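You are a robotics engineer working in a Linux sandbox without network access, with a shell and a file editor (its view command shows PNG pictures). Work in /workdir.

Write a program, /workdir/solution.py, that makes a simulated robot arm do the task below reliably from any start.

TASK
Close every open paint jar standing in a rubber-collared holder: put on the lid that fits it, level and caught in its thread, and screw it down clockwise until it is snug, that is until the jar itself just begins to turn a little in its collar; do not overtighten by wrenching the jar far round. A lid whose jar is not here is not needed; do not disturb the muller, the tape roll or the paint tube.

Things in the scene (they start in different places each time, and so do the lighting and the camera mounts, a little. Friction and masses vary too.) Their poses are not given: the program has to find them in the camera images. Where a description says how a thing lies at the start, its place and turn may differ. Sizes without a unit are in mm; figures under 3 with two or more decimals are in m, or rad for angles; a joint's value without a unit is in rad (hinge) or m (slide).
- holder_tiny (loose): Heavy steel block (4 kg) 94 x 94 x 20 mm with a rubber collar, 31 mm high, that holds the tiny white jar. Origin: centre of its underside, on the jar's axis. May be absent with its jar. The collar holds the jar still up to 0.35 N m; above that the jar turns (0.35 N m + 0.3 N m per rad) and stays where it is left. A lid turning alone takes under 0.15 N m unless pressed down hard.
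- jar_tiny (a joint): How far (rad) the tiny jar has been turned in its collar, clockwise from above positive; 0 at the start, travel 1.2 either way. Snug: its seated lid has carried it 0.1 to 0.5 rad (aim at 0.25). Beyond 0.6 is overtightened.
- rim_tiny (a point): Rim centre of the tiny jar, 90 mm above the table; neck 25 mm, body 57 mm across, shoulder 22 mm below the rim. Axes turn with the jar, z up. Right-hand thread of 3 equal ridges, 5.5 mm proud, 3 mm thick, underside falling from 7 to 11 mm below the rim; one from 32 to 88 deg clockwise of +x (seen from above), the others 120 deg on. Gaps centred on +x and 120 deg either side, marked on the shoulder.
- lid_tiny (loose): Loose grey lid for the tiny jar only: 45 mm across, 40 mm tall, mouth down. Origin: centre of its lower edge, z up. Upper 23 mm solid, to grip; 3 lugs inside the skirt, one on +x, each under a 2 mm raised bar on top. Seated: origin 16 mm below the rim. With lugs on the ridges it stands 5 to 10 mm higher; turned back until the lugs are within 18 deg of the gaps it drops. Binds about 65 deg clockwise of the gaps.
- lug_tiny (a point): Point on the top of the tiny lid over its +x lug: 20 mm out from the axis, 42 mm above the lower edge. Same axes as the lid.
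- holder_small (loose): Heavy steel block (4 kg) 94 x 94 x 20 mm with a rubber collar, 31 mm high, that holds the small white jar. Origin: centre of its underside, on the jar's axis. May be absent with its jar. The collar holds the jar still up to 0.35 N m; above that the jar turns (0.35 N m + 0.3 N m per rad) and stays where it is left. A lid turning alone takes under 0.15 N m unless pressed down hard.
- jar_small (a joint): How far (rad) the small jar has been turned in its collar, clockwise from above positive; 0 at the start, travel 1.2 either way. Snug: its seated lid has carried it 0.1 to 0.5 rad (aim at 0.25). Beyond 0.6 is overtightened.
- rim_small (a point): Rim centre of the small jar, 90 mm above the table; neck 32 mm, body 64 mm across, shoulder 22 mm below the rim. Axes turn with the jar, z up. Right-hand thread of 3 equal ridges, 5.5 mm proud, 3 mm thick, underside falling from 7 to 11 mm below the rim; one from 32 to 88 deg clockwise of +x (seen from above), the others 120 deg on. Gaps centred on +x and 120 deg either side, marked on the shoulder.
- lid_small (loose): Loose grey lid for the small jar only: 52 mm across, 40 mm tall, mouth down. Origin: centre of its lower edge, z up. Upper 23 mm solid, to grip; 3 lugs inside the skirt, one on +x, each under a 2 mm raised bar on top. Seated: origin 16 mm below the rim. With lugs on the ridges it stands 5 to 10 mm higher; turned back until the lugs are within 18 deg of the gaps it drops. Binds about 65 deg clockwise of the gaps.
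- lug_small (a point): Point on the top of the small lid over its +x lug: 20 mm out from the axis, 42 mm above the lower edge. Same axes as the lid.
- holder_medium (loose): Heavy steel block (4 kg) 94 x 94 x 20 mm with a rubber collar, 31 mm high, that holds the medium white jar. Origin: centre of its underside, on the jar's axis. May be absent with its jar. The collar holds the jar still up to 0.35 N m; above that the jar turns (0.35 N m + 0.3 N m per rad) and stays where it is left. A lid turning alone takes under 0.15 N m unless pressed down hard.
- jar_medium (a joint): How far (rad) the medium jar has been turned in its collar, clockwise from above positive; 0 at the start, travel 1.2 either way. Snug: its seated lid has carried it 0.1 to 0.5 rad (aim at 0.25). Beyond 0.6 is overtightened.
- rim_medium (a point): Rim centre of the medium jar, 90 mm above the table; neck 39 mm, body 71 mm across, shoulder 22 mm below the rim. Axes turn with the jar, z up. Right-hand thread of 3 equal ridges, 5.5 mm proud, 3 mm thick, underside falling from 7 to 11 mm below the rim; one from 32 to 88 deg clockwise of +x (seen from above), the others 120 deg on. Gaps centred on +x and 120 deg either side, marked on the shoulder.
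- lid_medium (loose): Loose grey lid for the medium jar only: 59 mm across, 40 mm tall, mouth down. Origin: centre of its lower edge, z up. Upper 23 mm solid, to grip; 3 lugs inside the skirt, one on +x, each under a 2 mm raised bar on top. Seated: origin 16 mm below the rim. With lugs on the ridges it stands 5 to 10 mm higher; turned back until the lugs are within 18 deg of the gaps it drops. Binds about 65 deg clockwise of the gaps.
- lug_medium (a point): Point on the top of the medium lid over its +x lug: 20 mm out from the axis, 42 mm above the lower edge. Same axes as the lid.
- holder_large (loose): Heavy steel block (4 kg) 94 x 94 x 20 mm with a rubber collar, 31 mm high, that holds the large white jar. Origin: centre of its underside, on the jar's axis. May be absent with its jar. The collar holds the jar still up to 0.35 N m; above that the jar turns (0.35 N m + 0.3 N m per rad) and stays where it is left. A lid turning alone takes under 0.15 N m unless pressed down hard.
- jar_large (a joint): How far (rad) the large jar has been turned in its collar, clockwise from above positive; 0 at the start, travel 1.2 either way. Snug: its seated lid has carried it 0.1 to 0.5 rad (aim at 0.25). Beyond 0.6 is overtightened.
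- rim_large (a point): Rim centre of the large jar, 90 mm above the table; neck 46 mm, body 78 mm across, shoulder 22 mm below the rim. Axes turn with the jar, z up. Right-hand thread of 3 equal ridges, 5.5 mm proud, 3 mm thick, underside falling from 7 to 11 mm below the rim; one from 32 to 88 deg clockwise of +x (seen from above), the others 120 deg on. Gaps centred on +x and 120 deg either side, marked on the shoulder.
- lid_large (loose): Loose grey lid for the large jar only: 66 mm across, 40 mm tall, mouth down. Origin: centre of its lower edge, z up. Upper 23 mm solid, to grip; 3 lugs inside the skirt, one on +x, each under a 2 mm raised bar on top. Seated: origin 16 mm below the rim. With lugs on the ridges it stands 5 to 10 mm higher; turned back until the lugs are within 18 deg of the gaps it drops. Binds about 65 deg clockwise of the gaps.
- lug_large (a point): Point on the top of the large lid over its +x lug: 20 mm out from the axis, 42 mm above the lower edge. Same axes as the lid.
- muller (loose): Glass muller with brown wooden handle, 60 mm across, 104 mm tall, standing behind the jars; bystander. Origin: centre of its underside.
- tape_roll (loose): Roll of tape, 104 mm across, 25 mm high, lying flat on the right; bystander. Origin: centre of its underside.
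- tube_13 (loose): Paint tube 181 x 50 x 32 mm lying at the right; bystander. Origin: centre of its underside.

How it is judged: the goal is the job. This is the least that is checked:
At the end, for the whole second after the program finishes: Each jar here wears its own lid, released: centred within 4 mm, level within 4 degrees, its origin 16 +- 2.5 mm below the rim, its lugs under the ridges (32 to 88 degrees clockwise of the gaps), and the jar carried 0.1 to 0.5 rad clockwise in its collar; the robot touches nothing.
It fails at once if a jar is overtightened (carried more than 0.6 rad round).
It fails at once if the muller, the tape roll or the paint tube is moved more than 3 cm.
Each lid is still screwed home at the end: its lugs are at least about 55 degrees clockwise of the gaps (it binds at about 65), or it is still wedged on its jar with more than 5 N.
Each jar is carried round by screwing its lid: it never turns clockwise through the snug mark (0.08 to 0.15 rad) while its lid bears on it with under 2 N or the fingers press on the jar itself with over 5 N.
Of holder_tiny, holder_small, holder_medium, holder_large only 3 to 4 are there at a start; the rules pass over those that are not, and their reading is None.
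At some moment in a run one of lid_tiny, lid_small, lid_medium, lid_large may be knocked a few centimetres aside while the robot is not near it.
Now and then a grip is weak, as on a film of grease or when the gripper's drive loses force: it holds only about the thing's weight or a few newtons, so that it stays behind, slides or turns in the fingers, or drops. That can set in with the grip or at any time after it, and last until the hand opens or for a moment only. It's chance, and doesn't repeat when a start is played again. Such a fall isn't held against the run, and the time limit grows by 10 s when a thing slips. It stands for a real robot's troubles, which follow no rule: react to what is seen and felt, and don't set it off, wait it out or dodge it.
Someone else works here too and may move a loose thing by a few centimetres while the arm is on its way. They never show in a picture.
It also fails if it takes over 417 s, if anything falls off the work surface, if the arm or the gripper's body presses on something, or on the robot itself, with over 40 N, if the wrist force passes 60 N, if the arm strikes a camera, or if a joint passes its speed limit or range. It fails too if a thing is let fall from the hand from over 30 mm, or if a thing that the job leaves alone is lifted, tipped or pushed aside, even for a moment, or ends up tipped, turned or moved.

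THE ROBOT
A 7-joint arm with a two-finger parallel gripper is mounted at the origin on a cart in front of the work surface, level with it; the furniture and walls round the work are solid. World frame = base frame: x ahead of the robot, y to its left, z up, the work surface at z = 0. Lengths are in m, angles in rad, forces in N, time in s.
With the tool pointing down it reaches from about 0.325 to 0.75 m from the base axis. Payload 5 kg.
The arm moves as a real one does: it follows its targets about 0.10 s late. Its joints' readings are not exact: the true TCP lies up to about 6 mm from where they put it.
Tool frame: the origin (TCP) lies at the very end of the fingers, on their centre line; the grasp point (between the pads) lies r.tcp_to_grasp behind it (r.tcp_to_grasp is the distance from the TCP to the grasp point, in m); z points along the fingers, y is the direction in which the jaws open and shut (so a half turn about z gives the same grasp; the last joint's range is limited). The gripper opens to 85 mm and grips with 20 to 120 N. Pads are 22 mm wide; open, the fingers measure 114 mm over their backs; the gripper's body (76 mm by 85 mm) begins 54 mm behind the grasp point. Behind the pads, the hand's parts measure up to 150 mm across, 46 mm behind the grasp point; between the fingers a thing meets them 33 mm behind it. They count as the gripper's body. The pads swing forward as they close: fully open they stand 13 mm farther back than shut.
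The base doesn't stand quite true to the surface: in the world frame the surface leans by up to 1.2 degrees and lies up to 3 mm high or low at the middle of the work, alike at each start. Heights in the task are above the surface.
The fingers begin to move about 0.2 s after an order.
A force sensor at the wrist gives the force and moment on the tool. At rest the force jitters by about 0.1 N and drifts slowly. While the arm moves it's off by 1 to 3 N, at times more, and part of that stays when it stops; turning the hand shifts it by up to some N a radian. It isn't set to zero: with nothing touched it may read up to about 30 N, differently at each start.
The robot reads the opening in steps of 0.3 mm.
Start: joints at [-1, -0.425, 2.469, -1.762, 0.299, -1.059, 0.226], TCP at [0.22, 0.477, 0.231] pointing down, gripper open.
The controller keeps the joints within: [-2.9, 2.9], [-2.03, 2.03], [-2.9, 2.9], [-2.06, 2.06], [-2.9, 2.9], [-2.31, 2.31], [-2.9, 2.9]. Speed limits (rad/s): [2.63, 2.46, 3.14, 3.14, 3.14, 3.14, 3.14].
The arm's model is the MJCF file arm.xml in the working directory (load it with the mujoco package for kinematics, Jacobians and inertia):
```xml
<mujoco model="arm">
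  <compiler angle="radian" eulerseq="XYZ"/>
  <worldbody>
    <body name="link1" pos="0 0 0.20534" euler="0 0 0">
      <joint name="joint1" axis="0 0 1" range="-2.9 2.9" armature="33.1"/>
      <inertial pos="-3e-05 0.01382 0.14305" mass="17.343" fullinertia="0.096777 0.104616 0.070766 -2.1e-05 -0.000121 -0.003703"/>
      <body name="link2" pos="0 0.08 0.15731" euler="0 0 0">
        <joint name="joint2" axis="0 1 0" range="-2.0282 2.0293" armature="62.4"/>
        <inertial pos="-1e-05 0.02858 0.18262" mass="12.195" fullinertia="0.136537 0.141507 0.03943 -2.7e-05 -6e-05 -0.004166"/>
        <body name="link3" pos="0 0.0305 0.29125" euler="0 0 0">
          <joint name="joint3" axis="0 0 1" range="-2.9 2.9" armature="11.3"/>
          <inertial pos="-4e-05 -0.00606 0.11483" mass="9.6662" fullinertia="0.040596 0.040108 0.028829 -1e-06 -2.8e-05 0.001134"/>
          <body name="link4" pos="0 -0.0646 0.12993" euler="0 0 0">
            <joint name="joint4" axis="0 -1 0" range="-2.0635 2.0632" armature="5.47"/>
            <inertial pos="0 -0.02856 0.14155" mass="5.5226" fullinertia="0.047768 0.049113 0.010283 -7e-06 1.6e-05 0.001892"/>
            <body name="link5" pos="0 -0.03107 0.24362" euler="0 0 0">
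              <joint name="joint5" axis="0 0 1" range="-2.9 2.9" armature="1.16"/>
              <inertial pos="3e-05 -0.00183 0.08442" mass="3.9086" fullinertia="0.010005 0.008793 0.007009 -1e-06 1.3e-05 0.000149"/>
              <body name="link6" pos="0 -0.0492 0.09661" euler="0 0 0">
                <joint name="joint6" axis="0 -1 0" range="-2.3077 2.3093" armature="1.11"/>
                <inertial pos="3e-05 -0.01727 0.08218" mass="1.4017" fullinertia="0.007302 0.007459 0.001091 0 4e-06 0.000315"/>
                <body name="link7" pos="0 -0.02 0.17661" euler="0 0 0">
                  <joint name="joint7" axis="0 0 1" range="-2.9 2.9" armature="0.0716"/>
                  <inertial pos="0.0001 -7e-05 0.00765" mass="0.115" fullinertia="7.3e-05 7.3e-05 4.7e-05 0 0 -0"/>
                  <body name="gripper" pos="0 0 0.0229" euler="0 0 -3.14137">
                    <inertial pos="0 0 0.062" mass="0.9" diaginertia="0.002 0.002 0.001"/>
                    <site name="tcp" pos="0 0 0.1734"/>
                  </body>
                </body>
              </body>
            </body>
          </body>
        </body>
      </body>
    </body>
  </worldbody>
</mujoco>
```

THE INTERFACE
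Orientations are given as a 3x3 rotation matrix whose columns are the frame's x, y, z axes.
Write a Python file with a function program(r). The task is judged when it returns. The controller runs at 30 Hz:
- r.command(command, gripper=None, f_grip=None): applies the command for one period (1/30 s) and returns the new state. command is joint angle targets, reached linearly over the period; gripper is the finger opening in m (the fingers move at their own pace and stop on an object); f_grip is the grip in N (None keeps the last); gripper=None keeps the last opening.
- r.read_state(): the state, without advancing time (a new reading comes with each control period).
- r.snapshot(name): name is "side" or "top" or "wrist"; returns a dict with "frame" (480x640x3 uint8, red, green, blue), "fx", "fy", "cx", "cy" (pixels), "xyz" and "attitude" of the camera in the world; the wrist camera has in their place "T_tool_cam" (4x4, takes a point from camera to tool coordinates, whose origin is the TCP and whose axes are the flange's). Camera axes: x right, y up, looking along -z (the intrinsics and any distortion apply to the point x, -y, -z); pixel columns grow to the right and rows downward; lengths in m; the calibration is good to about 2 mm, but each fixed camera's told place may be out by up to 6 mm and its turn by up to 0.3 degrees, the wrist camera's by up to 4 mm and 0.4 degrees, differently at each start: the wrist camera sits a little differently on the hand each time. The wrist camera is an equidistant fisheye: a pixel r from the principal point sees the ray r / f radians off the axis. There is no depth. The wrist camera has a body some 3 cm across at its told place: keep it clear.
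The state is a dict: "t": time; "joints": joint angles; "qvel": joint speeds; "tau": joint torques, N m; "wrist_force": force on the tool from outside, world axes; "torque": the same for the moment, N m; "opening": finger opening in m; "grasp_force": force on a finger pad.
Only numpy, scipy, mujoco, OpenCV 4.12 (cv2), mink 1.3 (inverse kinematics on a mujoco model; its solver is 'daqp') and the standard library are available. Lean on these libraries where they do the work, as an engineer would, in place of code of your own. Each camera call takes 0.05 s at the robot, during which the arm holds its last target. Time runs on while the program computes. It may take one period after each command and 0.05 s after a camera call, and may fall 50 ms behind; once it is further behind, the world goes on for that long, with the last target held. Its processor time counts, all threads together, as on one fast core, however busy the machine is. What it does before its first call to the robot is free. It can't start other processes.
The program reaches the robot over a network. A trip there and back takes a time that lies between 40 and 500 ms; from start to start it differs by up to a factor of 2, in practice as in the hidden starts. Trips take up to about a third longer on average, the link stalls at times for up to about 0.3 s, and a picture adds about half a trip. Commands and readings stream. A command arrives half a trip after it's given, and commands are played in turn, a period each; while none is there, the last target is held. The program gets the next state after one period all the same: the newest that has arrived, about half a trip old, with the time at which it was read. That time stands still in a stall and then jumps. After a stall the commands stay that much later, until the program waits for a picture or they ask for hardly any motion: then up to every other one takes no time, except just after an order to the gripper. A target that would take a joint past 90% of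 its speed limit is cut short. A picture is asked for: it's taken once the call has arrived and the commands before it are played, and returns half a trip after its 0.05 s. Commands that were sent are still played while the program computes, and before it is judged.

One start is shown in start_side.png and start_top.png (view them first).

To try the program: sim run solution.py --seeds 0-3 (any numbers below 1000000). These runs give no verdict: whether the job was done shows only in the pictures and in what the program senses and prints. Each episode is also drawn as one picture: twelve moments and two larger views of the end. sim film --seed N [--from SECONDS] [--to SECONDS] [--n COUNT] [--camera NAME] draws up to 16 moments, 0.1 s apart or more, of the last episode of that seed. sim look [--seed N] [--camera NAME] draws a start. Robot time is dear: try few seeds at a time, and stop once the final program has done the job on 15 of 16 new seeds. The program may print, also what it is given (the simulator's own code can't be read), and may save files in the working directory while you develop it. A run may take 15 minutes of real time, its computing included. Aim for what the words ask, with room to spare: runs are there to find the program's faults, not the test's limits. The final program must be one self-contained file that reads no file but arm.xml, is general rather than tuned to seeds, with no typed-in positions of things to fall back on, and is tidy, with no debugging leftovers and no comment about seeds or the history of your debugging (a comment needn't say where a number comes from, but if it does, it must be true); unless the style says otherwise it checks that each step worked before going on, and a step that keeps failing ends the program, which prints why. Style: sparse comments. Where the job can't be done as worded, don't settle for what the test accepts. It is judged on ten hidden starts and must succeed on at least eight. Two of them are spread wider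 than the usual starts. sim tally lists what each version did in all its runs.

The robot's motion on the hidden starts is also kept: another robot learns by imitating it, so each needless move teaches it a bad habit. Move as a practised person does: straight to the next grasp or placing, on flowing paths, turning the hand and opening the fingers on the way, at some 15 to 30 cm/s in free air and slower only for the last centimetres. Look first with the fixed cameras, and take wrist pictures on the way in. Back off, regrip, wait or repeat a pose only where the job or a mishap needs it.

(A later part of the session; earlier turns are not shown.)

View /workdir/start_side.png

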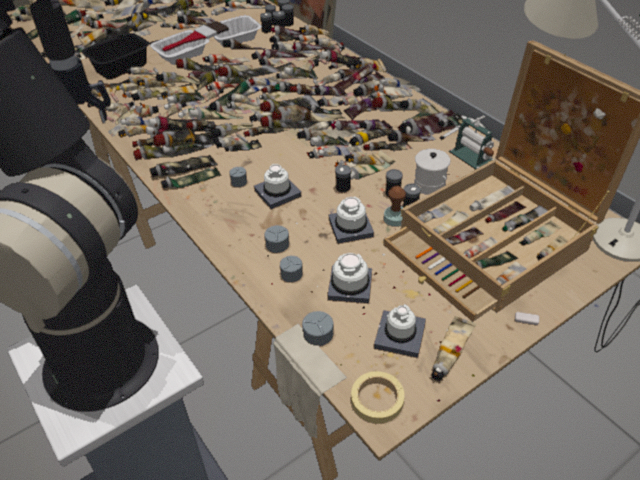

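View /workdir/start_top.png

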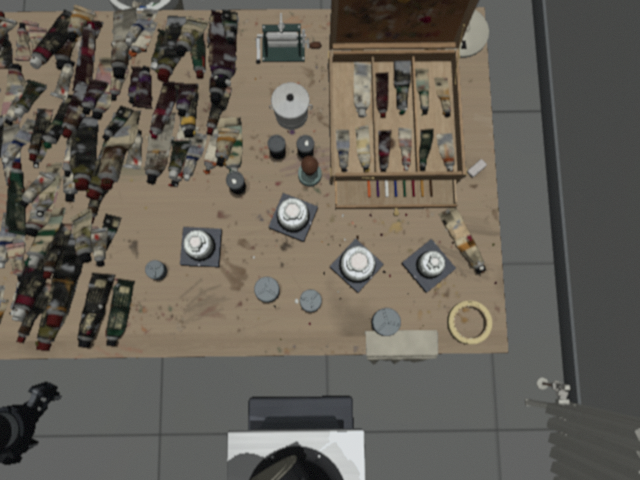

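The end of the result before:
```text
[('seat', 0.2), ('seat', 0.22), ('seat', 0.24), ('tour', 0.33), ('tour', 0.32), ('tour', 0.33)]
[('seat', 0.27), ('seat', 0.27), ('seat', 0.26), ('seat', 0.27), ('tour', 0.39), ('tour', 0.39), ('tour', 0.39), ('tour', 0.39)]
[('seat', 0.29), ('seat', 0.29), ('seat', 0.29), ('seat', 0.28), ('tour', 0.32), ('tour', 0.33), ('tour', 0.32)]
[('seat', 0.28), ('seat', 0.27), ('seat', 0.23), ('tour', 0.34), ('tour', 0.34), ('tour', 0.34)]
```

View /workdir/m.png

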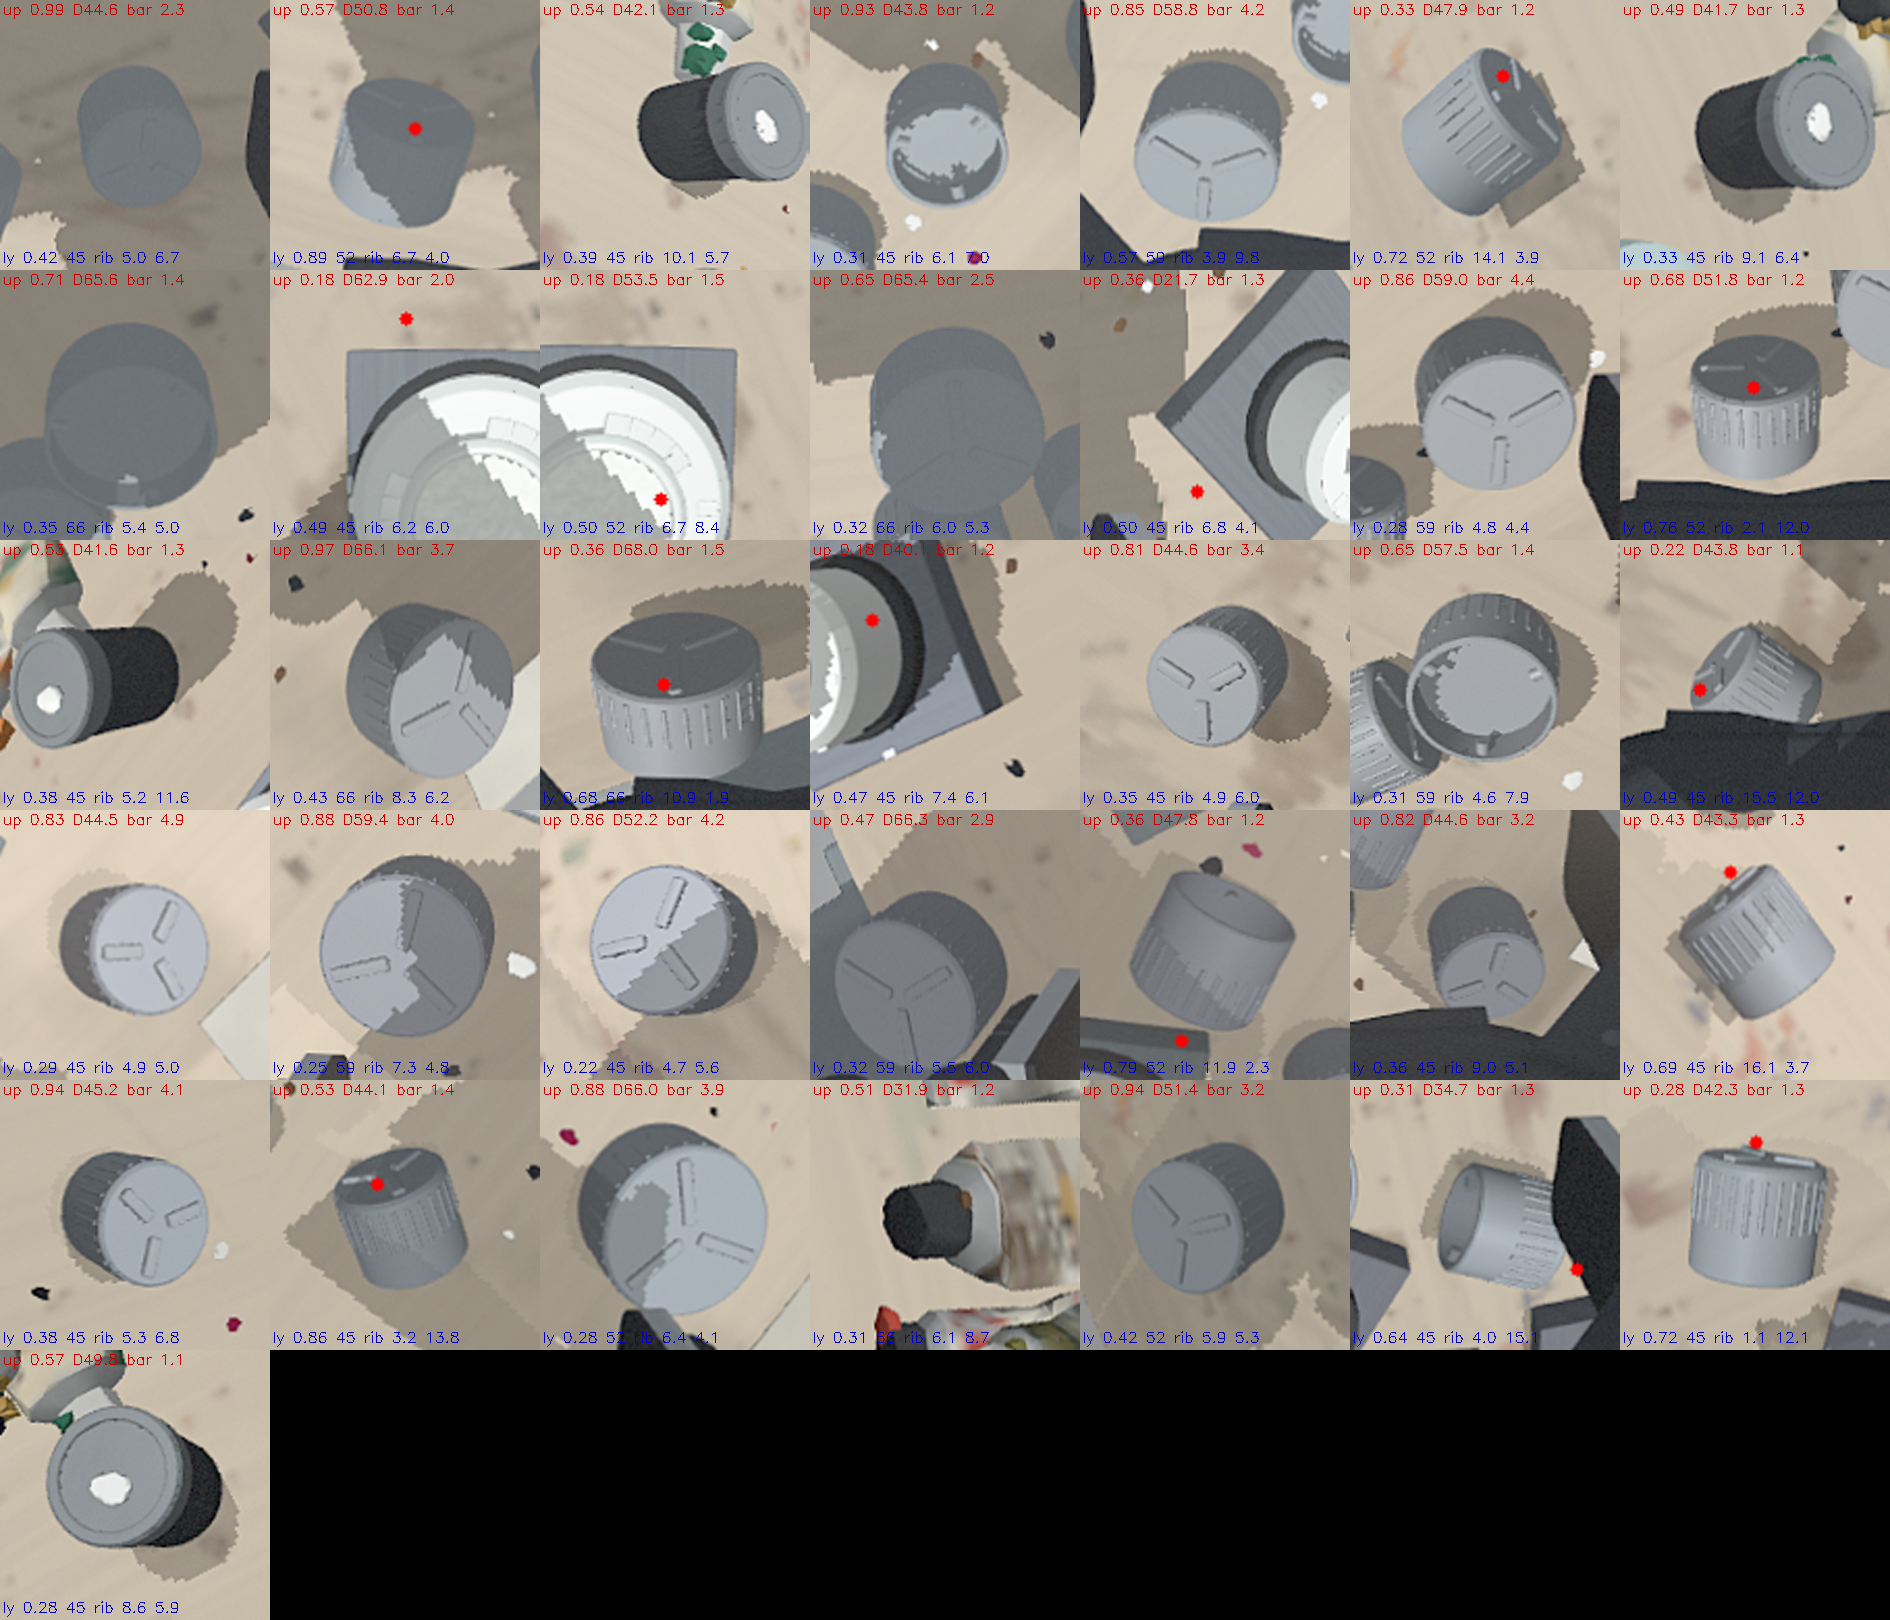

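```bash
cd /workdir; python - <<'E'
s=open('solution.py').read()
def rep(a,b,n=1):
    global s
    assert s.count(a)>=1,a
    s=s.replace(a,b)
def between(a,b,new):
    global s
    i=s.index(a);j=s.index(b,i) if b else len(s);s=s[:i]+new+s[j:]
rep('''LOADED = 0.28        # N m; above this the lid is binding
SNUG_TURN = 0.33 ''','''LOADED = 0.33        # N m; above this the lid is carrying the jar
SNUG_TURN = 0.30 ''')
rep('TRIES = 5','TRIES = 6')
rep('''    """A step that did not work."""
''','''    """A step that did not work and may be tried again."""


class Stuck(Exception):
    """The job can't go on."""
''')
rep('''def hand_axes(yaw):''','''def azimuth_of(place):
    return np.arctan2(place[1], place[0])


def distance(a, b):
    return np.linalg.norm((a - b)[..., :2], axis=-1)


def hand_axes(yaw):''')
rep('''def azimuth_of(place):
    return np.arctan2(place[1], place[0])


class Job''','class Job')
rep('from itertools import permutations','from functools import cached_property\nfrom itertools import permutations')
rep('''    def creases(self):''','''    def occupied(self, points):
        """Whether each point is seen on something other than bare wood."""
        uv = self.project(points)
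        taken = (sample(self.cool, uv) > 0.12) | (sample(self.green, uv) > 0.05)
        if self.fisheye:
            behind_fingers = (uv[..., 1] > 295) & (abs(uv[..., 0] - self.shot["cx"]) > 90)
            return np.where(behind_fingers, 0.2, taken)
        return taken

    @cached_property
    def creases(self):''')
rep('view.creases()','view.creases')
rep('np.linalg.norm(grid[..., :2] - found[-1][:2], axis=-1)','distance(grid, found[-1])')
rep('''def jar_outline''','''def lying_lid_outline(view, centre, turn, radius):
    axis = heading(turn)
    along = (view.pose[:3, 3] - centre) @ axis
    up = view.pose[:3, 3] - centre - along * axis
    edge = np.arccos(radius / np.linalg.norm(up))
    up /= np.linalg.norm(up)
    parts = []
    for end in (1, -1):
        arc = end * np.linspace(edge, 2 * np.pi - edge if end * along > 0.02 else -edge, 24)[2:-2]
        for angle, offset in ((arc, np.full(20, 0.0195)), (np.full(16, -end * edge), np.linspace(0.016, -0.016, 16))):
            across = np.outer(np.cos(angle), up) + np.outer(np.sin(angle), np.cross(axis, up))
            parts.append(centre + np.outer(end * offset, axis) + radius * across)
    tangents = np.vstack([np.gradient(part, axis=0) for part in parts])
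    return view.cool, 0.05, np.vstack(parts), tangents / np.linalg.norm(tangents, axis=1, keepdims=True)


def jar_outline''')
between('@dataclass','def wrist_mount','''@dataclass(eq=False)
class Thing:
    """A jar or a lid. `sure` says that the radius was measured from close by."""

    place: np.ndarray
    radius: float
    size: int = -1
    sure: bool = False
    done: bool = False
    dropped: bool = False
    failures: int = 0

    @property
    def width(self):
        return 2 * LID_R[self.size]


WORK_AREA = (0.54, 0), (0.26, 0.56)
BLUR = 0.0008  # outlines in the top picture come out this much too small


def survey_jars(view):
    flat, grid = view.plan(np.clip(view.light, -0.5, 0.5), *WORK_AREA, 0.06)
    jars = []
    for spot in peaks(disc_score(flat, 0.026, 0.040, 0.047), grid, 0.3, 6):
        x, matched = view.fit(lambda x: [jar_outline(view, np.r_[x[:2], 0], x[2])],
                              np.r_[spot[:2], 0.034], np.full(3, 0.02), (5, 3, 3))
        place = np.r_[x[:2], 0]
        if matched > 0.5 and square_turn(view, place)[1] > 0.15:
            jars.append(Thing(place, x[2] + BLUR))
    return jars[:4]


def survey_lids(view, jars):
    """Grey lid-like things within reach, the clearest first."""
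    lids = []
    for spot in lid_spots(view, *WORK_AREA, 14):
        on_jar = any(distance(spot, jar.place) < 0.06 for jar in jars)
        shade = view.plan(view.light, spot, (0.01, 0.01), 0.04)[0].mean()
        if np.linalg.norm(spot) < 0.72 and not on_jar and shade > -0.6 and len(lids) < 6:
            x, _ = view.fit(lambda x: [lid_outline(view, np.r_[x[:2], 0], x[2])],
                            np.r_[spot[:2], 0.028], np.full(3, 0.02), (5, 3, 3))
            lids.append(Thing(np.r_[x[:2], 0], x[2] + BLUR))
    return lids


''')
rep('''    if matched < 0.6:
        raise Failed("the finger pads''','''    if matched < 0.5:
        raise Stuck("the finger pads''')
between('def lug_turn','def gap_scores','''def lug_turn(view, base, size, axes=np.eye(3)):
    """Turn of the bars on a lid's top, and their contrast, which is above 2 where there are bars."""
    bar = np.vstack([np.linspace([0.007, y, 0.041], [LID_R[size] - 0.005, y, 0.041], 24) for y in (-0.0025, 0.0025)])
    turns = np.radians(np.arange(120))
    score = crease_score(view, bar, turns, base, axes)
    return turns[score.argmax()], score.max() / (np.median(score) + 1e-6)


''')
between('def find_lid','def find_jar','''def find_lying_lid(view, spot, radius):
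    """Place of a lid on its side, the turn to which its ribbed top end points, and the share matched."""
    x, matched = max((view.fit(lambda x: [lying_lid_outline(view, np.r_[x[:2], radius], x[2], radius)],
                               np.r_[spot[:2], turn], np.r_[0.02, 0.02, 0.5], (20, 8, 3, 2))
                      for turn in np.arange(4) * np.pi / 4), key=lambda fit: fit[1])
    angle, offset = (a[..., None] for a in np.meshgrid(np.linspace(-0.9, 0.9, 50), np.linspace(0.005, 0.015, 8)))
    back = np.r_[x[:2], radius] + radius * (np.sin(angle) * heading(x[2] + np.pi / 2) + np.cos(angle) * [0, 0, 1])
    ribs = [sample(view.creases, view.project(back + end * offset * heading(x[2]))).mean() for end in (1, -1)]
    return np.r_[x[:2], 0], x[2] + np.pi * np.argmax(ribs), matched


def find_lid(view, lid, near, within=0.1):
    """Place and radius of the lid, how it lies ("upright", "inverted" or "on its side") and where its top points."""
    other_size = None
    for spot in sorted(lid_spots(view, near, (within, within), 6), key=lambda s: distance(s, near)):
        x, matched = view.fit(lambda x: [lid_outline(view, np.r_[x[:2], 0], x[2])],
                              np.r_[spot[:2], 0.028], np.full(3, 0.02), (24, 8, 2, 2))
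        place, size = np.r_[x[:2], 0], abs(LID_R - x[2]).argmin()
        round_ = matched > 0.45 and abs(LID_R[size] - x[2]) < 0.002
        bars = round_ and lug_turn(view, place, size)[1] > 1.8
        if bars and size == lid.size:
            return place, x[2], "upright", 0
        if bars and not lid.sure and distance(place, near) < 0.04:
            other_size = other_size or (place, x[2], "upright", 0)
        if not bars:
            lying_place, turn, lying = find_lying_lid(view, spot, lid.width / 2)
            if lying > max(matched, 0.58):
                return lying_place, lid.width / 2, "on its side", turn
            if round_ and size == lid.size and matched > 0.58:
                return place, lid.width / 2, "inverted" if lid.dropped else "upright", 0
    if other_size is None:
        raise Failed("it is not where it was expected")
    return other_size


def find_lid_on_jar(view, jar):
    """Foot of a lid lying loose and level on the jar's neck, or None."""
    steps = np.linspace(-0.003, 0.003, 5)
    feet = [jar.place + [x, y, SEAT_Z + z] for x in steps for y in steps for z in (0, 0.007)]
    contrast = [lug_turn(view, foot, jar.size)[1] for foot in feet]
    return feet[np.argmax(contrast)] if max(contrast) > 2.2 else None


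''')
rep('lug_turn(view, base, size, turned)\n','lug_turn(view, base, size, turned)[0]\n')
rep('"no open jar where it was expected"','"its jar is not where it was expected"')
rep('"the lid was not recognised in the fingers"','"it was not recognised in the fingers"')
between('def crowding','def assign_sizes','''def patch(places, yaws, ahead, aside):
    """Points 20 mm above the table around each place, `ahead` along its yaw and `aside` across it."""
    ahead, aside = (a.reshape(-1, 1) for a in np.meshgrid(ahead, aside))
    places = np.reshape(places, (-1, 1, 3)) + [0, 0, 0.02]
    return places + ahead * heading(yaws)[:, None] + aside * heading(yaws + np.pi / 2)[:, None]


''')
rep('''        self.pose = None

    def hand''','''        self.pose = None
        self.lean, self.pivot = 0, 0  # the hand may lean about its jaws' axis, `pivot` behind the TCP

    def hand''')
rep('''        frame[:3, :3], frame[:3, 3] = hand_axes(pose[3]), pose[:3]
''','''        frame[:3, :3] = hand_axes(pose[3]) @ Rotation.from_rotvec([0, self.lean, 0]).as_matrix()
        frame[:3, 3] = pose[:3] + self.pivot * (frame[:3, 2] + [0, 0, 1])
''')
rep('''    def settled(self):''','''    def tilt(self, lean, rise, delay):
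        """Lean the hand and, `delay` later (or earlier, if negative), change its height."""
        pose, start = self.pose, self.lean
        for t in np.arange(min(delay, 0) + DT, max(delay + 1.6, 2.4) + DT, DT):
            self.lean = start + (lean - start) * ease(t / 2.4)
            self.step(pose + vertical(rise * ease((t - delay) / 1.6)))

    def settled(self):''')
rep('''    def glide(self, legs, opening=None, grip=None, stop=lambda: False, braking=0.3):''','''    def glide(self, legs, opening=None, grip=None, stop=lambda: False, braking=0.3):''')
between('class Job','','''class Job:
    def __init__(self, r):
        self.r, self.arm = r, Arm(r)
        self.gauge = TwistGauge(self.arm)
        self.parking = self.arm.hand()[:3, 3]
        self.held = self.last_held = self.rest = None
        self.empty_spots = []
        self.top = self.top_view()
        self.mount = wrist_mount(r.snapshot("wrist"))
        self.jars = survey_jars(self.top)
        self.lids = survey_lids(self.top, self.jars)[:4]
        if not self.jars or not self.lids:
            raise Stuck("no jars or no lids in the top picture")

    def top_view(self):
        shot = self.r.snapshot("top")
        pose = np.eye(4)
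        pose[:3, :3], pose[:3, 3] = shot["attitude"], shot["xyz"]
        return View(shot, TO_SURFACE @ pose)

    def wrist_view(self, steady=False):
        for _ in range(3):
            self.arm.hold(0.25 if steady else 0.15)
            shot = self.r.snapshot("wrist")
            self.arm.state = self.r.read_state()
            if not steady or self.arm.settled():
                break
        self.gauge.learn()
        return View(shot, self.arm.hand() @ self.mount)

    def pairs(self):
        """Lid and jar pairs still to do, by the best sizes known."""
        assign_sizes(self.jars, BODY_R)
        assign_sizes(self.lids, LID_R)
        return [(lid, jar) for jar in self.jars for lid in self.lids if lid.size == jar.size and not jar.done]

    def next_pair(self):
        here = self.arm.hand()[:3, 3]

        def cost(order):
            stops = np.array([here] + [thing.place for pair in order for thing in pair])
            return order[0][0] is not self.held, not order[0][0].dropped, distance(stops[1:], stops[:-1]).sum()

        return min(permutations(self.pairs()), key=cost)[0]

    def holding(self, lid):
        held = abs(self.arm.state["opening"] - lid.width) < 0.005
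        if held:
            self.last_held = self.arm.reached()
        return held

    def check_held(self, lid):
        if not self.holding(lid):
            raise Failed("it slipped out of the fingers")

    def look_pose(self, lid, jar):
        azimuth = azimuth_of(jar.place)
        yaw = azimuth + np.clip(wrap(azimuth_of(jar.place - lid.place) - azimuth), -0.6, 1.3)
        height = CLEAR_Z + grasp_height(lid.width) + 0.02 * jar.failures
        return np.r_[jar.place[:2] - STANDOFF * heading(yaw)[:2], height, yaw]

    def grasp_yaw(self, view, lid, wanted):
        """The yaw nearest to the wanted one at which fingers and knuckles have room."""
        yaws = azimuth_of(lid.place) + np.radians(np.arange(-100, 101, 5))
        out = lid.width / 2 + np.linspace(0.008, 0.034, 9)
        taken = view.occupied(patch(lid.place, yaws, np.linspace(-0.016, 0.016, 9), np.r_[out, -out])).mean(1)
        cost = 0.1 * abs(yaws - wanted) + 3 * np.maximum(taken - 0.04, 0)
        knuckles = patch(lid.place, yaws, [0], [-0.055, 0.055])
        for jar in self.jars:
            cost += 40 * np.maximum(BODY_R[jar.size] + 0.04 - distance(knuckles, jar.place), 0).sum(1)
        return yaws[cost.argmin()]

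    def close_on(self, lid):
        """Close gently, rising as the pads swing forward so that they don't press the lid down."""
        arm = self.arm
        start, wide = arm.pose, lid.width + PLAY
        for t in np.arange(DT, 2, DT):
            rise = grasp_height(np.clip(wide - 0.04 * (t - 0.1), lid.width, wide)) - grasp_height(wide)
            arm.step(start + vertical(rise), wide - 0.04 * t if t < 0.5 else 0, CARRY_GRIP)
            if t > 0.5 and arm.state["opening"] < lid.width + 0.002:
                break
        if not self.holding(lid):
            raise Failed("the fingers did not close on it")
        self.held = lid

    def let_go(self, lid, opening=OPEN):
        arm = self.arm
        arm.send(arm.joints, opening)
        self.held = None
        if not arm.hold(3, until=lambda: arm.state["opening"] > lid.width + 0.002):
            raise Stuck("the fingers do not open")

    def pick(self, lid, foot, yaw):
        arm = self.arm
        rest = arm.state["wrist_force"]
        down = vertical(foot[2] + grasp_height(lid.width + PLAY) - arm.pose[2])
        shift = np.r_[foot[:2] - arm.pose[:2], 0, yaw - arm.pose[3]]
        aim = 0.5 + np.linalg.norm(shift[:2]) / 0.15 + abs(shift[3]) / 1.5
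        legs = [(shift, 0, aim), (down, max(0, aim - 0.65), 1.1)]
        if not arm.glide(legs, opening=lid.width + PLAY, grip=CARRY_GRIP, braking=DT,
                         stop=lambda: arm.state["wrist_force"][2] - rest[2] > 12):
            raise Failed("the fingers met something on the way down")
        self.close_on(lid)

    def fetch(self, lid, jar):
        """Look at the lid from just above it and take it."""
        arm = self.arm
        yaw = self.look_pose(lid, jar)[3]
        if arm.pose is not None:
            yaw = (yaw + arm.pose[3]) / 2
        pose = np.r_[lid.place[:2], LID_LOOK_Z + 0.035 * lid.dropped, self.grasp_yaw(self.top, lid, yaw)]
        if arm.pose is None:
            arm.unfold(pose, CLEAR_Z + 0.01)
        else:
            arm.hop(pose, CLEAR_Z, opening=OPEN)
        view = self.wrist_view()
        try:
            lid.place, lid.radius, lie, top_turn = find_lid(view, lid, lid.place)
        except Failed:
            self.empty_spots.append(lid.place)
            self.search(lid)
            raise
        lid.sure = True
        if (lid, jar) not in self.pairs():
            return
        if lie == "on its side":
            azimuth = azimuth_of(lid.place)
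            yaw = azimuth + np.clip(wrap(top_turn - azimuth - 0.15), -2.8, 2.8) + 0.15
            self.pick(lid, lid.place + [0, 0, lid.width / 2 - 0.02], yaw)
        else:
            self.pick(lid, lid.place, self.grasp_yaw(view, lid, pose[3]))
        if lie != "upright":
            print(f"{NAMES[lid.size]} lid: found {lie}; tipping it over")
            self.tip_over(lid, lie)

    def seat(self, lid, jar):
        """Bring the held lid down over the neck, lugs in the gaps; returns its foot in hand axes."""
        arm = self.arm
        pose = self.look_pose(lid, jar)
        arm.hop(pose, pose[2], stop=lambda: not self.holding(lid))
        self.check_held(lid)
        view = self.wrist_view(steady=True)
        self.check_held(lid)
        try:
            jar.place, jar.radius, gaps = find_jar(view, jar.place)
        except Failed:
            jar.failures += 1
            raise
        jar.sure = True
        if (lid, jar) not in self.pairs():
            raise Failed("it is not the size of this jar")
        foot, pitch, lugs = find_held_lid(view, arm.hand(), lid.size, grasp_height(lid.width))
        if abs(pitch) > 0.05 or foot[2] > grasp_height(lid.width) + 0.015:
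            self.set_down(lid, foot[2] + abs(pitch) * lid.width / 2)
            raise Failed("it slid in the fingers")
        turn = wrap(gaps - lugs - arm.pose[3], THIRD)
        if arm.joints[6] - turn > 1.0:
            turn += THIRD
        yaw = arm.pose[3] + turn
        self.lower(lid, np.r_[jar.place + [0, 0, SEAT_Z + 0.0015] - hand_axes(yaw) @ foot, yaw])
        return foot

    def lower(self, lid, goal):
        """Swing over the jar and sink, slowing to a creep at the rim and feeling for anything in the way."""
        arm = self.arm
        start, span = arm.pose, duration((goal - arm.pose) * [1, 1, 0, 1])
        height = start[2] - goal[2]
        for t in np.arange(DT, span + 7, DT):
            self.check_held(lid)
            seen = arm.reached()[2] - goal[2]
            if seen > 0.03:
                self.rest = arm.state["wrist_force"]
            elif seen > 0.016:
                self.gauge.learn(weight=3)
            if height < 0.0005 and seen < 0.003:
                return
            if arm.state["wrist_force"][2] - self.rest[2] > 6 and seen > 0.003:
                arm.step(arm.pose + vertical(seen - height))
                break
            speed = min(0.1 * ease((t - span + 0.6) / 0.5), 0.01 + 3.5 * max(height - 0.017, 0))
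            if height > 0.013 or seen - height < 0.0045:
                height = max(height - speed * DT, 0)
            pose = start + (goal - start) * ease(t / span)
            arm.step(np.r_[pose[:2], goal[2] + height, pose[3]])
        raise Failed("it did not drop into the thread")

    def twist(self, foot, loaded, in_gaps):
        """Turn clockwise about the lid's axis, bearing lightly on it; returns the turn under load and peak torque.

        Readings come late, so near the bind the command never leads them by more than the turn still wanted.
        """
        arm = self.arm
        start = arm.pose.copy()
        centre = start[:3] + hand_axes(start[3]) @ foot
        room = min(2.8 - arm.joints[6], 1.9)
        turn = seen = speed = drop = peak = 0.0
        touched = binding = False
        for _ in range(round(8 / DT)):
            hand, force, torque = arm.reached(), arm.state["wrist_force"] - self.rest, self.gauge.read()
            advance, seen = start[3] - hand[3] - seen, start[3] - hand[3]
            peak = max(peak, torque)
            if torque > LOADED:
                if in_gaps and seen < 0.7 and torque > 0.37:
                    self.let_go(self.held)
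                    raise Stuck("a lid jammed before it was in the thread")
                gain = advance if binding else min(advance, (torque - LOADED) / 0.3)
                # A slipping grip turns under load too, but the collar's torque does not rise with it.
                loaded = max(loaded, min(loaded + gain, (peak - 0.3) / 0.3))
            binding = torque > LOADED
            if loaded > SNUG_TURN - 0.04 or torque > 0.5 or seen > room - 0.02:
                break
            goal = min(max(seen + SNUG_TURN - loaded, 1.25 if in_gaps and not loaded else 0), room)
            speed = min(speed + 2.5 * DT, 0.9, np.sqrt(3 * max(goal - turn, 0)))
            turn += min(speed * DT, max(goal - turn, 0))

            touched |= force[2] > 2.5
            sunk = start[2] - hand[2]
            wanted = sunk + (3 - force[2]) / 50000 if touched else max(sunk + 0.0008, drop)
            drop += np.clip(0.2 * (np.clip(wanted, -0.003, 0.005) - drop), -0.0002, 0.0002)
            centre[:2] += 0.0001 * DT * (force[:2] - np.clip(force[:2], -6, 6))
            yaw = start[3] - turn
            arm.step(np.r_[centre - [0, 0, drop] - hand_axes(yaw) @ foot, yaw], grip=SCREW_GRIP)
        return loaded, peak

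    def screw(self, lid, jar, foot):
        arm = self.arm
        loaded = 0.0
        for attempt in range(TRIES):
            loaded, peak = self.twist(foot, loaded, in_gaps=attempt == 0)
            if loaded > SNUG_TURN - 0.09 or peak > 0.5:
                self.let_go(lid)
                jar.done = lid.done = True
                print(f"{NAMES[jar.size]} jar: closed at {peak:.2f} N m")
                return
            print(f"{NAMES[lid.size]} lid: it turned in the fingers; taking a new grip")
            self.let_go(lid, lid.width + PLAY)
            yaw = max(azimuth_of(jar.place) - 0.8, arm.pose[3])
            arm.move(np.r_[jar.place + [0, 0, SEAT_Z + grasp_height(lid.width + PLAY)], yaw])
            self.gauge.learn()
            self.rest = arm.state["wrist_force"]
            self.close_on(lid)
            foot = np.array([0, 0, grasp_height(lid.width)])
        raise Stuck(f"the {NAMES[lid.size]} lid does not bind")

    # ------------------------------------------------------------ mishaps

    def set_down(self, lid, depth):
        """Put the held lid, whose foot is `depth` below the TCP, back where it stood."""
        arm = self.arm
        arm.hop(np.r_[lid.place[:2], depth + 0.007, arm.pose[3]], arm.pose[2])
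        arm.move(arm.pose - vertical(0.004))
        self.let_go(lid)

    def tip_over(self, lid, lie):
        """Lean the held lid past its tipping point at a free place and let it settle a quarter turn on."""
        arm = self.arm
        x, y, side = (a.ravel() for a in np.meshgrid(np.arange(0.42, 0.59, 0.02), np.arange(-0.3, 0.31, 0.02), [-1, 1]))
        places, yaws = np.c_[x, y, 0 * x], np.arctan2(y, x) + side * np.pi / 2
        landing = patch(places, yaws, np.linspace(-0.12, 0.06, 13), np.linspace(-0.075, 0.075, 11))
        wrist = patch(places, yaws, np.linspace(-0.3, 0, 11), [0])
        cost = 3 * self.top.occupied(landing).mean(1) + 0.2 * distance(places, lid.place)
        for jar in self.jars:
            cost += 20 * np.maximum(0.13 - distance(wrist, jar.place).min(1), 0)
        for other in self.lids:
            if other is not lid and not other.done:
                cost += 10 * np.maximum(0.1 - distance(wrist[:, -5:], other.place).min(1), 0)
        best = cost.argmin()

        radius = lid.width / 2
        lean = 1.15 if lie == "on its side" else np.arctan(radius / 0.014) + 0.17
        slant = np.pi / 2 - lean if lie == "on its side" else lean
        arm.pivot = 0.02 - grasp_height(lid.width)
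        low = 0.005 + 0.021 * np.cos(slant) + radius * np.sin(slant) - arm.pivot
        arm.hop(np.r_[places[best, :2], 0.15, yaws[best]], 0.15, stop=lambda: not self.holding(lid))
        self.check_held(lid)
        arm.tilt(lean, low - 0.15, 1.2)
        self.let_go(lid)
        arm.hold(0.3)
        arm.tilt(0, 0.15 - low, -0.7)
        lid.place = places[best]

    def search(self, lid):
        """Move out of the top camera's way and find the lid again."""
        self.arm.hop(np.r_[self.parking, azimuth_of(self.parking)], self.parking[2], opening=OPEN)
        self.arm.hold(0.2)
        self.top = self.top_view()
        found = [thing for thing in survey_lids(self.top, self.jars)
                 if all(distance(thing.place, spot) > 0.02 for spot in self.empty_spots)]
        for other in self.lids:
            if other is not lid and not other.done and found:
                nearest = min(found, key=lambda thing: distance(thing.place, other.place))
                if distance(nearest.place, other.place) < 0.06:
                    other.place = nearest.place
                    found.remove(nearest)
        if not found:
            raise Stuck(f"the {NAMES[lid.size]} lid is nowhere to be seen within reach")
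        lid.place = found[0].place

    def trace_fall(self, lid, jar):
        """Find a lid that has left the fingers; one that fell onto its jar is taken from there."""
        arm = self.arm
        self.held = None
        if self.last_held[2] < 0.06:
            return
        lid.dropped = True
        over_jar = jar.sure and distance(self.last_held, jar.place) < 0.015
        yaw = arm.pose[3]
        near = np.r_[self.last_held[:2], 0]
        height = 0.15 if over_jar else 0.2
        arm.hop(np.r_[near[:2] - 0.04 * heading(yaw)[:2], height, yaw], height, opening=OPEN)
        view = self.wrist_view(steady=True)
        foot = find_lid_on_jar(view, jar) if over_jar else None
        if foot is not None:
            self.pick(lid, np.r_[foot[:2], jar.place[2] + SEAT_Z + 0.003], yaw)
            return
        try:
            lid.place = find_lid(view, lid, near, 0.18)[0]
        except Failed:
            self.search(lid)

    # ------------------------------------------------------------ the whole job

    def close_jar(self, lid, jar):
        if self.held is lid and not self.holding(lid):
            self.trace_fall(lid, jar)
        if self.held not in (None, lid):
            self.set_down(self.held, grasp_height(self.held.width))
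        if self.held is None:
            self.fetch(lid, jar)
        if self.held is lid:
            self.screw(lid, jar, self.seat(lid, jar))
        else:
            lid.failures += 0.5

    def run(self):
        while self.pairs():
            lid, jar = self.next_pair()
            try:
                self.close_jar(lid, jar)
            except Failed as reason:
                print(f"{NAMES[lid.size]} lid: {reason}")
                lid.failures += 1
            if lid.failures >= TRIES:
                raise Stuck(f"too many failed tries with the {NAMES[lid.size]} lid")
        if self.arm.pose is not None:
            self.arm.move(np.r_[self.arm.pose[:2], CLEAR_Z + 0.01, self.arm.pose[3]])
        for jar in self.jars:
            if not jar.done:
                raise Stuck(f"no lid was found for the {NAMES[jar.size]} jar")


def program(r):
    try:
        Job(r).run()
    except Stuck as reason:
        print(f"stopped: {reason}")
''')
rep('''        else:
            lid.failures += 0.5
''','')
rep('''            print(f"{NAMES[lid.size]} lid: found {lie}; tipping it over")
            self.tip_over(lid, lie)
''','''            self.tip_over(lid, lie)
            raise Failed(f"it lay {lie} and had to be tipped over")
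''')
open('solution.py','w').write(s)
E
rm part1.py part2.py
cat > a15.py <<'E'
from solution import *
np.set_printoptions(precision=2,suppress=True,linewidth=200)
class R:
    q=np.zeros(7);Q=[]
    def read_state(s): return {'joints':s.q}
    def command(s,q,*a): s.q=q;s.Q.append(q);return {'joints':q}
for x,y in((.42,0),(.42,.3),(.42,-.3),(.58,0),(.58,.3),(.58,-.3)):
  for side in(-1,1):
    r=R();a=Arm(r);az=np.arctan2(y,x);p=np.r_[x,y,.15,az+side*np.pi/2];a.joints=a.solve(p,np.r_[az,.5,0,-1.6,0,-1,-side*1.5],40);a.pose=p;a.pivot=.012;r.Q=[]
    a.tilt(1.34,-.125,1.2);h=a.hand();q=a.joints;z=a.data.xpos[4:8,2].copy();a.tilt(0,.125,-.7);Q=np.array(r.Q)
    print(x,y,side,q,'tcp',h[:3,3]*1e3,h[:3,0],'linkz',z,'vmax',abs(np.diff(Q,axis=0)).max()*30,'end',a.joints[[2,4]])
E
python a15.py
```

```text
0.42 0 -1 [ 0.87  1.47 -0.17 -1.42 -0.65 -1.43  2.87] tcp [420.   -11.68  34.26] [ 0.   -0.23  0.97] linkz [0.41 0.19 0.11 0.07] vmax 1.17030721941767 end [ 0.04 -0.03]
0.42 0 1 [-0.66  1.38  0.03 -1.22  0.87 -1.65 -2.72] tcp [420.    11.68  34.26] [-0.    0.23  0.97] linkz [0.44 0.23 0.13 0.08] vmax 1.212219674788233 end [-0.07  0.03]
0.42 0.3 -1 [ 1.26  1.51  0.01 -1.15 -0.9  -1.65  2.78] tcp [426.79 290.49  34.25] [ 0.13 -0.19  0.97] linkz [0.39 0.17 0.1  0.07] vmax 0.9592770016213681 end [ 0.05 -0.05]
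0.42 0.3 1 [ 0.05  1.48  0.04 -0.87  0.96 -1.75 -2.48] tcp [413.21 309.51  34.26] [-0.13  0.19  0.97] linkz [0.4  0.23 0.13 0.08] vmax 0.9634049499393482 end [-0.08  0.04]
0.42 -0.3 -1 [ 0.02  1.49  0.   -1.19 -0.9  -1.63  2.79] tcp [ 413.21 -309.51   34.25] [-0.13 -0.19  0.97] linkz [0.4  0.18 0.11 0.08] vmax 0.9972221925866798 end [ 0.05 -0.03]
0.42 -0.3 1 [-1.2   1.48  0.04 -0.86  0.97 -1.77 -2.48] tcp [ 426.79 -290.49   34.26] [0.13 0.19 0.97] linkz [0.4  0.23 0.13 0.08] vmax 0.9441778311247284 end [-0.08  0.06]
0.58 0 -1 [ 0.58  1.6   0.01 -0.87 -0.98 -1.73  2.61] tcp [580.   -11.68  34.26] [-0.   -0.23  0.97] linkz [0.35 0.16 0.11 0.08] vmax 0.8511087687851315 end [ 0.05 -0.05]
0.58 0 1 [-0.53  1.58  0.04 -0.56  1.04 -1.84 -2.28] tcp [580.    11.68  34.26] [-0.    0.23  0.97] linkz [0.36 0.22 0.14 0.08] vmax 0.8396037859437966 end [-0.08  0.05]
0.58 0.3 -1 [ 0.74  1.78  1.04 -0.45 -2.22 -2.07  2.21] tcp [583.53 284.86  39.14] [ 0.1  -0.2   0.97] linkz [0.22 0.1  0.1  0.08] vmax 4.1182637820957595 end [ 0.32 -0.44]
0.58 0.3 1 [-0.11  1.66  0.95 -0.16  0.26 -1.96 -1.89] tcp [574.29 310.38  34.37] [-0.11  0.2   0.97] linkz [0.27 0.2  0.14 0.08] vmax 4.426376163675197 end [-0.07  0.05]
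0.58 -0.3 -1 [-0.17  1.77  0.98 -0.39 -2.13 -2.04  2.2 ] tcp [ 573.16 -310.4    34.76] [-0.11 -0.2   0.97] linkz [0.23 0.1  0.11 0.08] vmax 3.671451402295345 end [ 0.35 -0.48]
0.58 -0.3 1 [-1.08  1.66  0.97 -0.16  0.25 -1.97 -1.89] tcp [ 585.17 -289.33   34.38] [0.11 0.2  0.97] linkz [0.27 0.2  0.14 0.08] vmax 4.085583220466621 end [-0.07  0.06]
```

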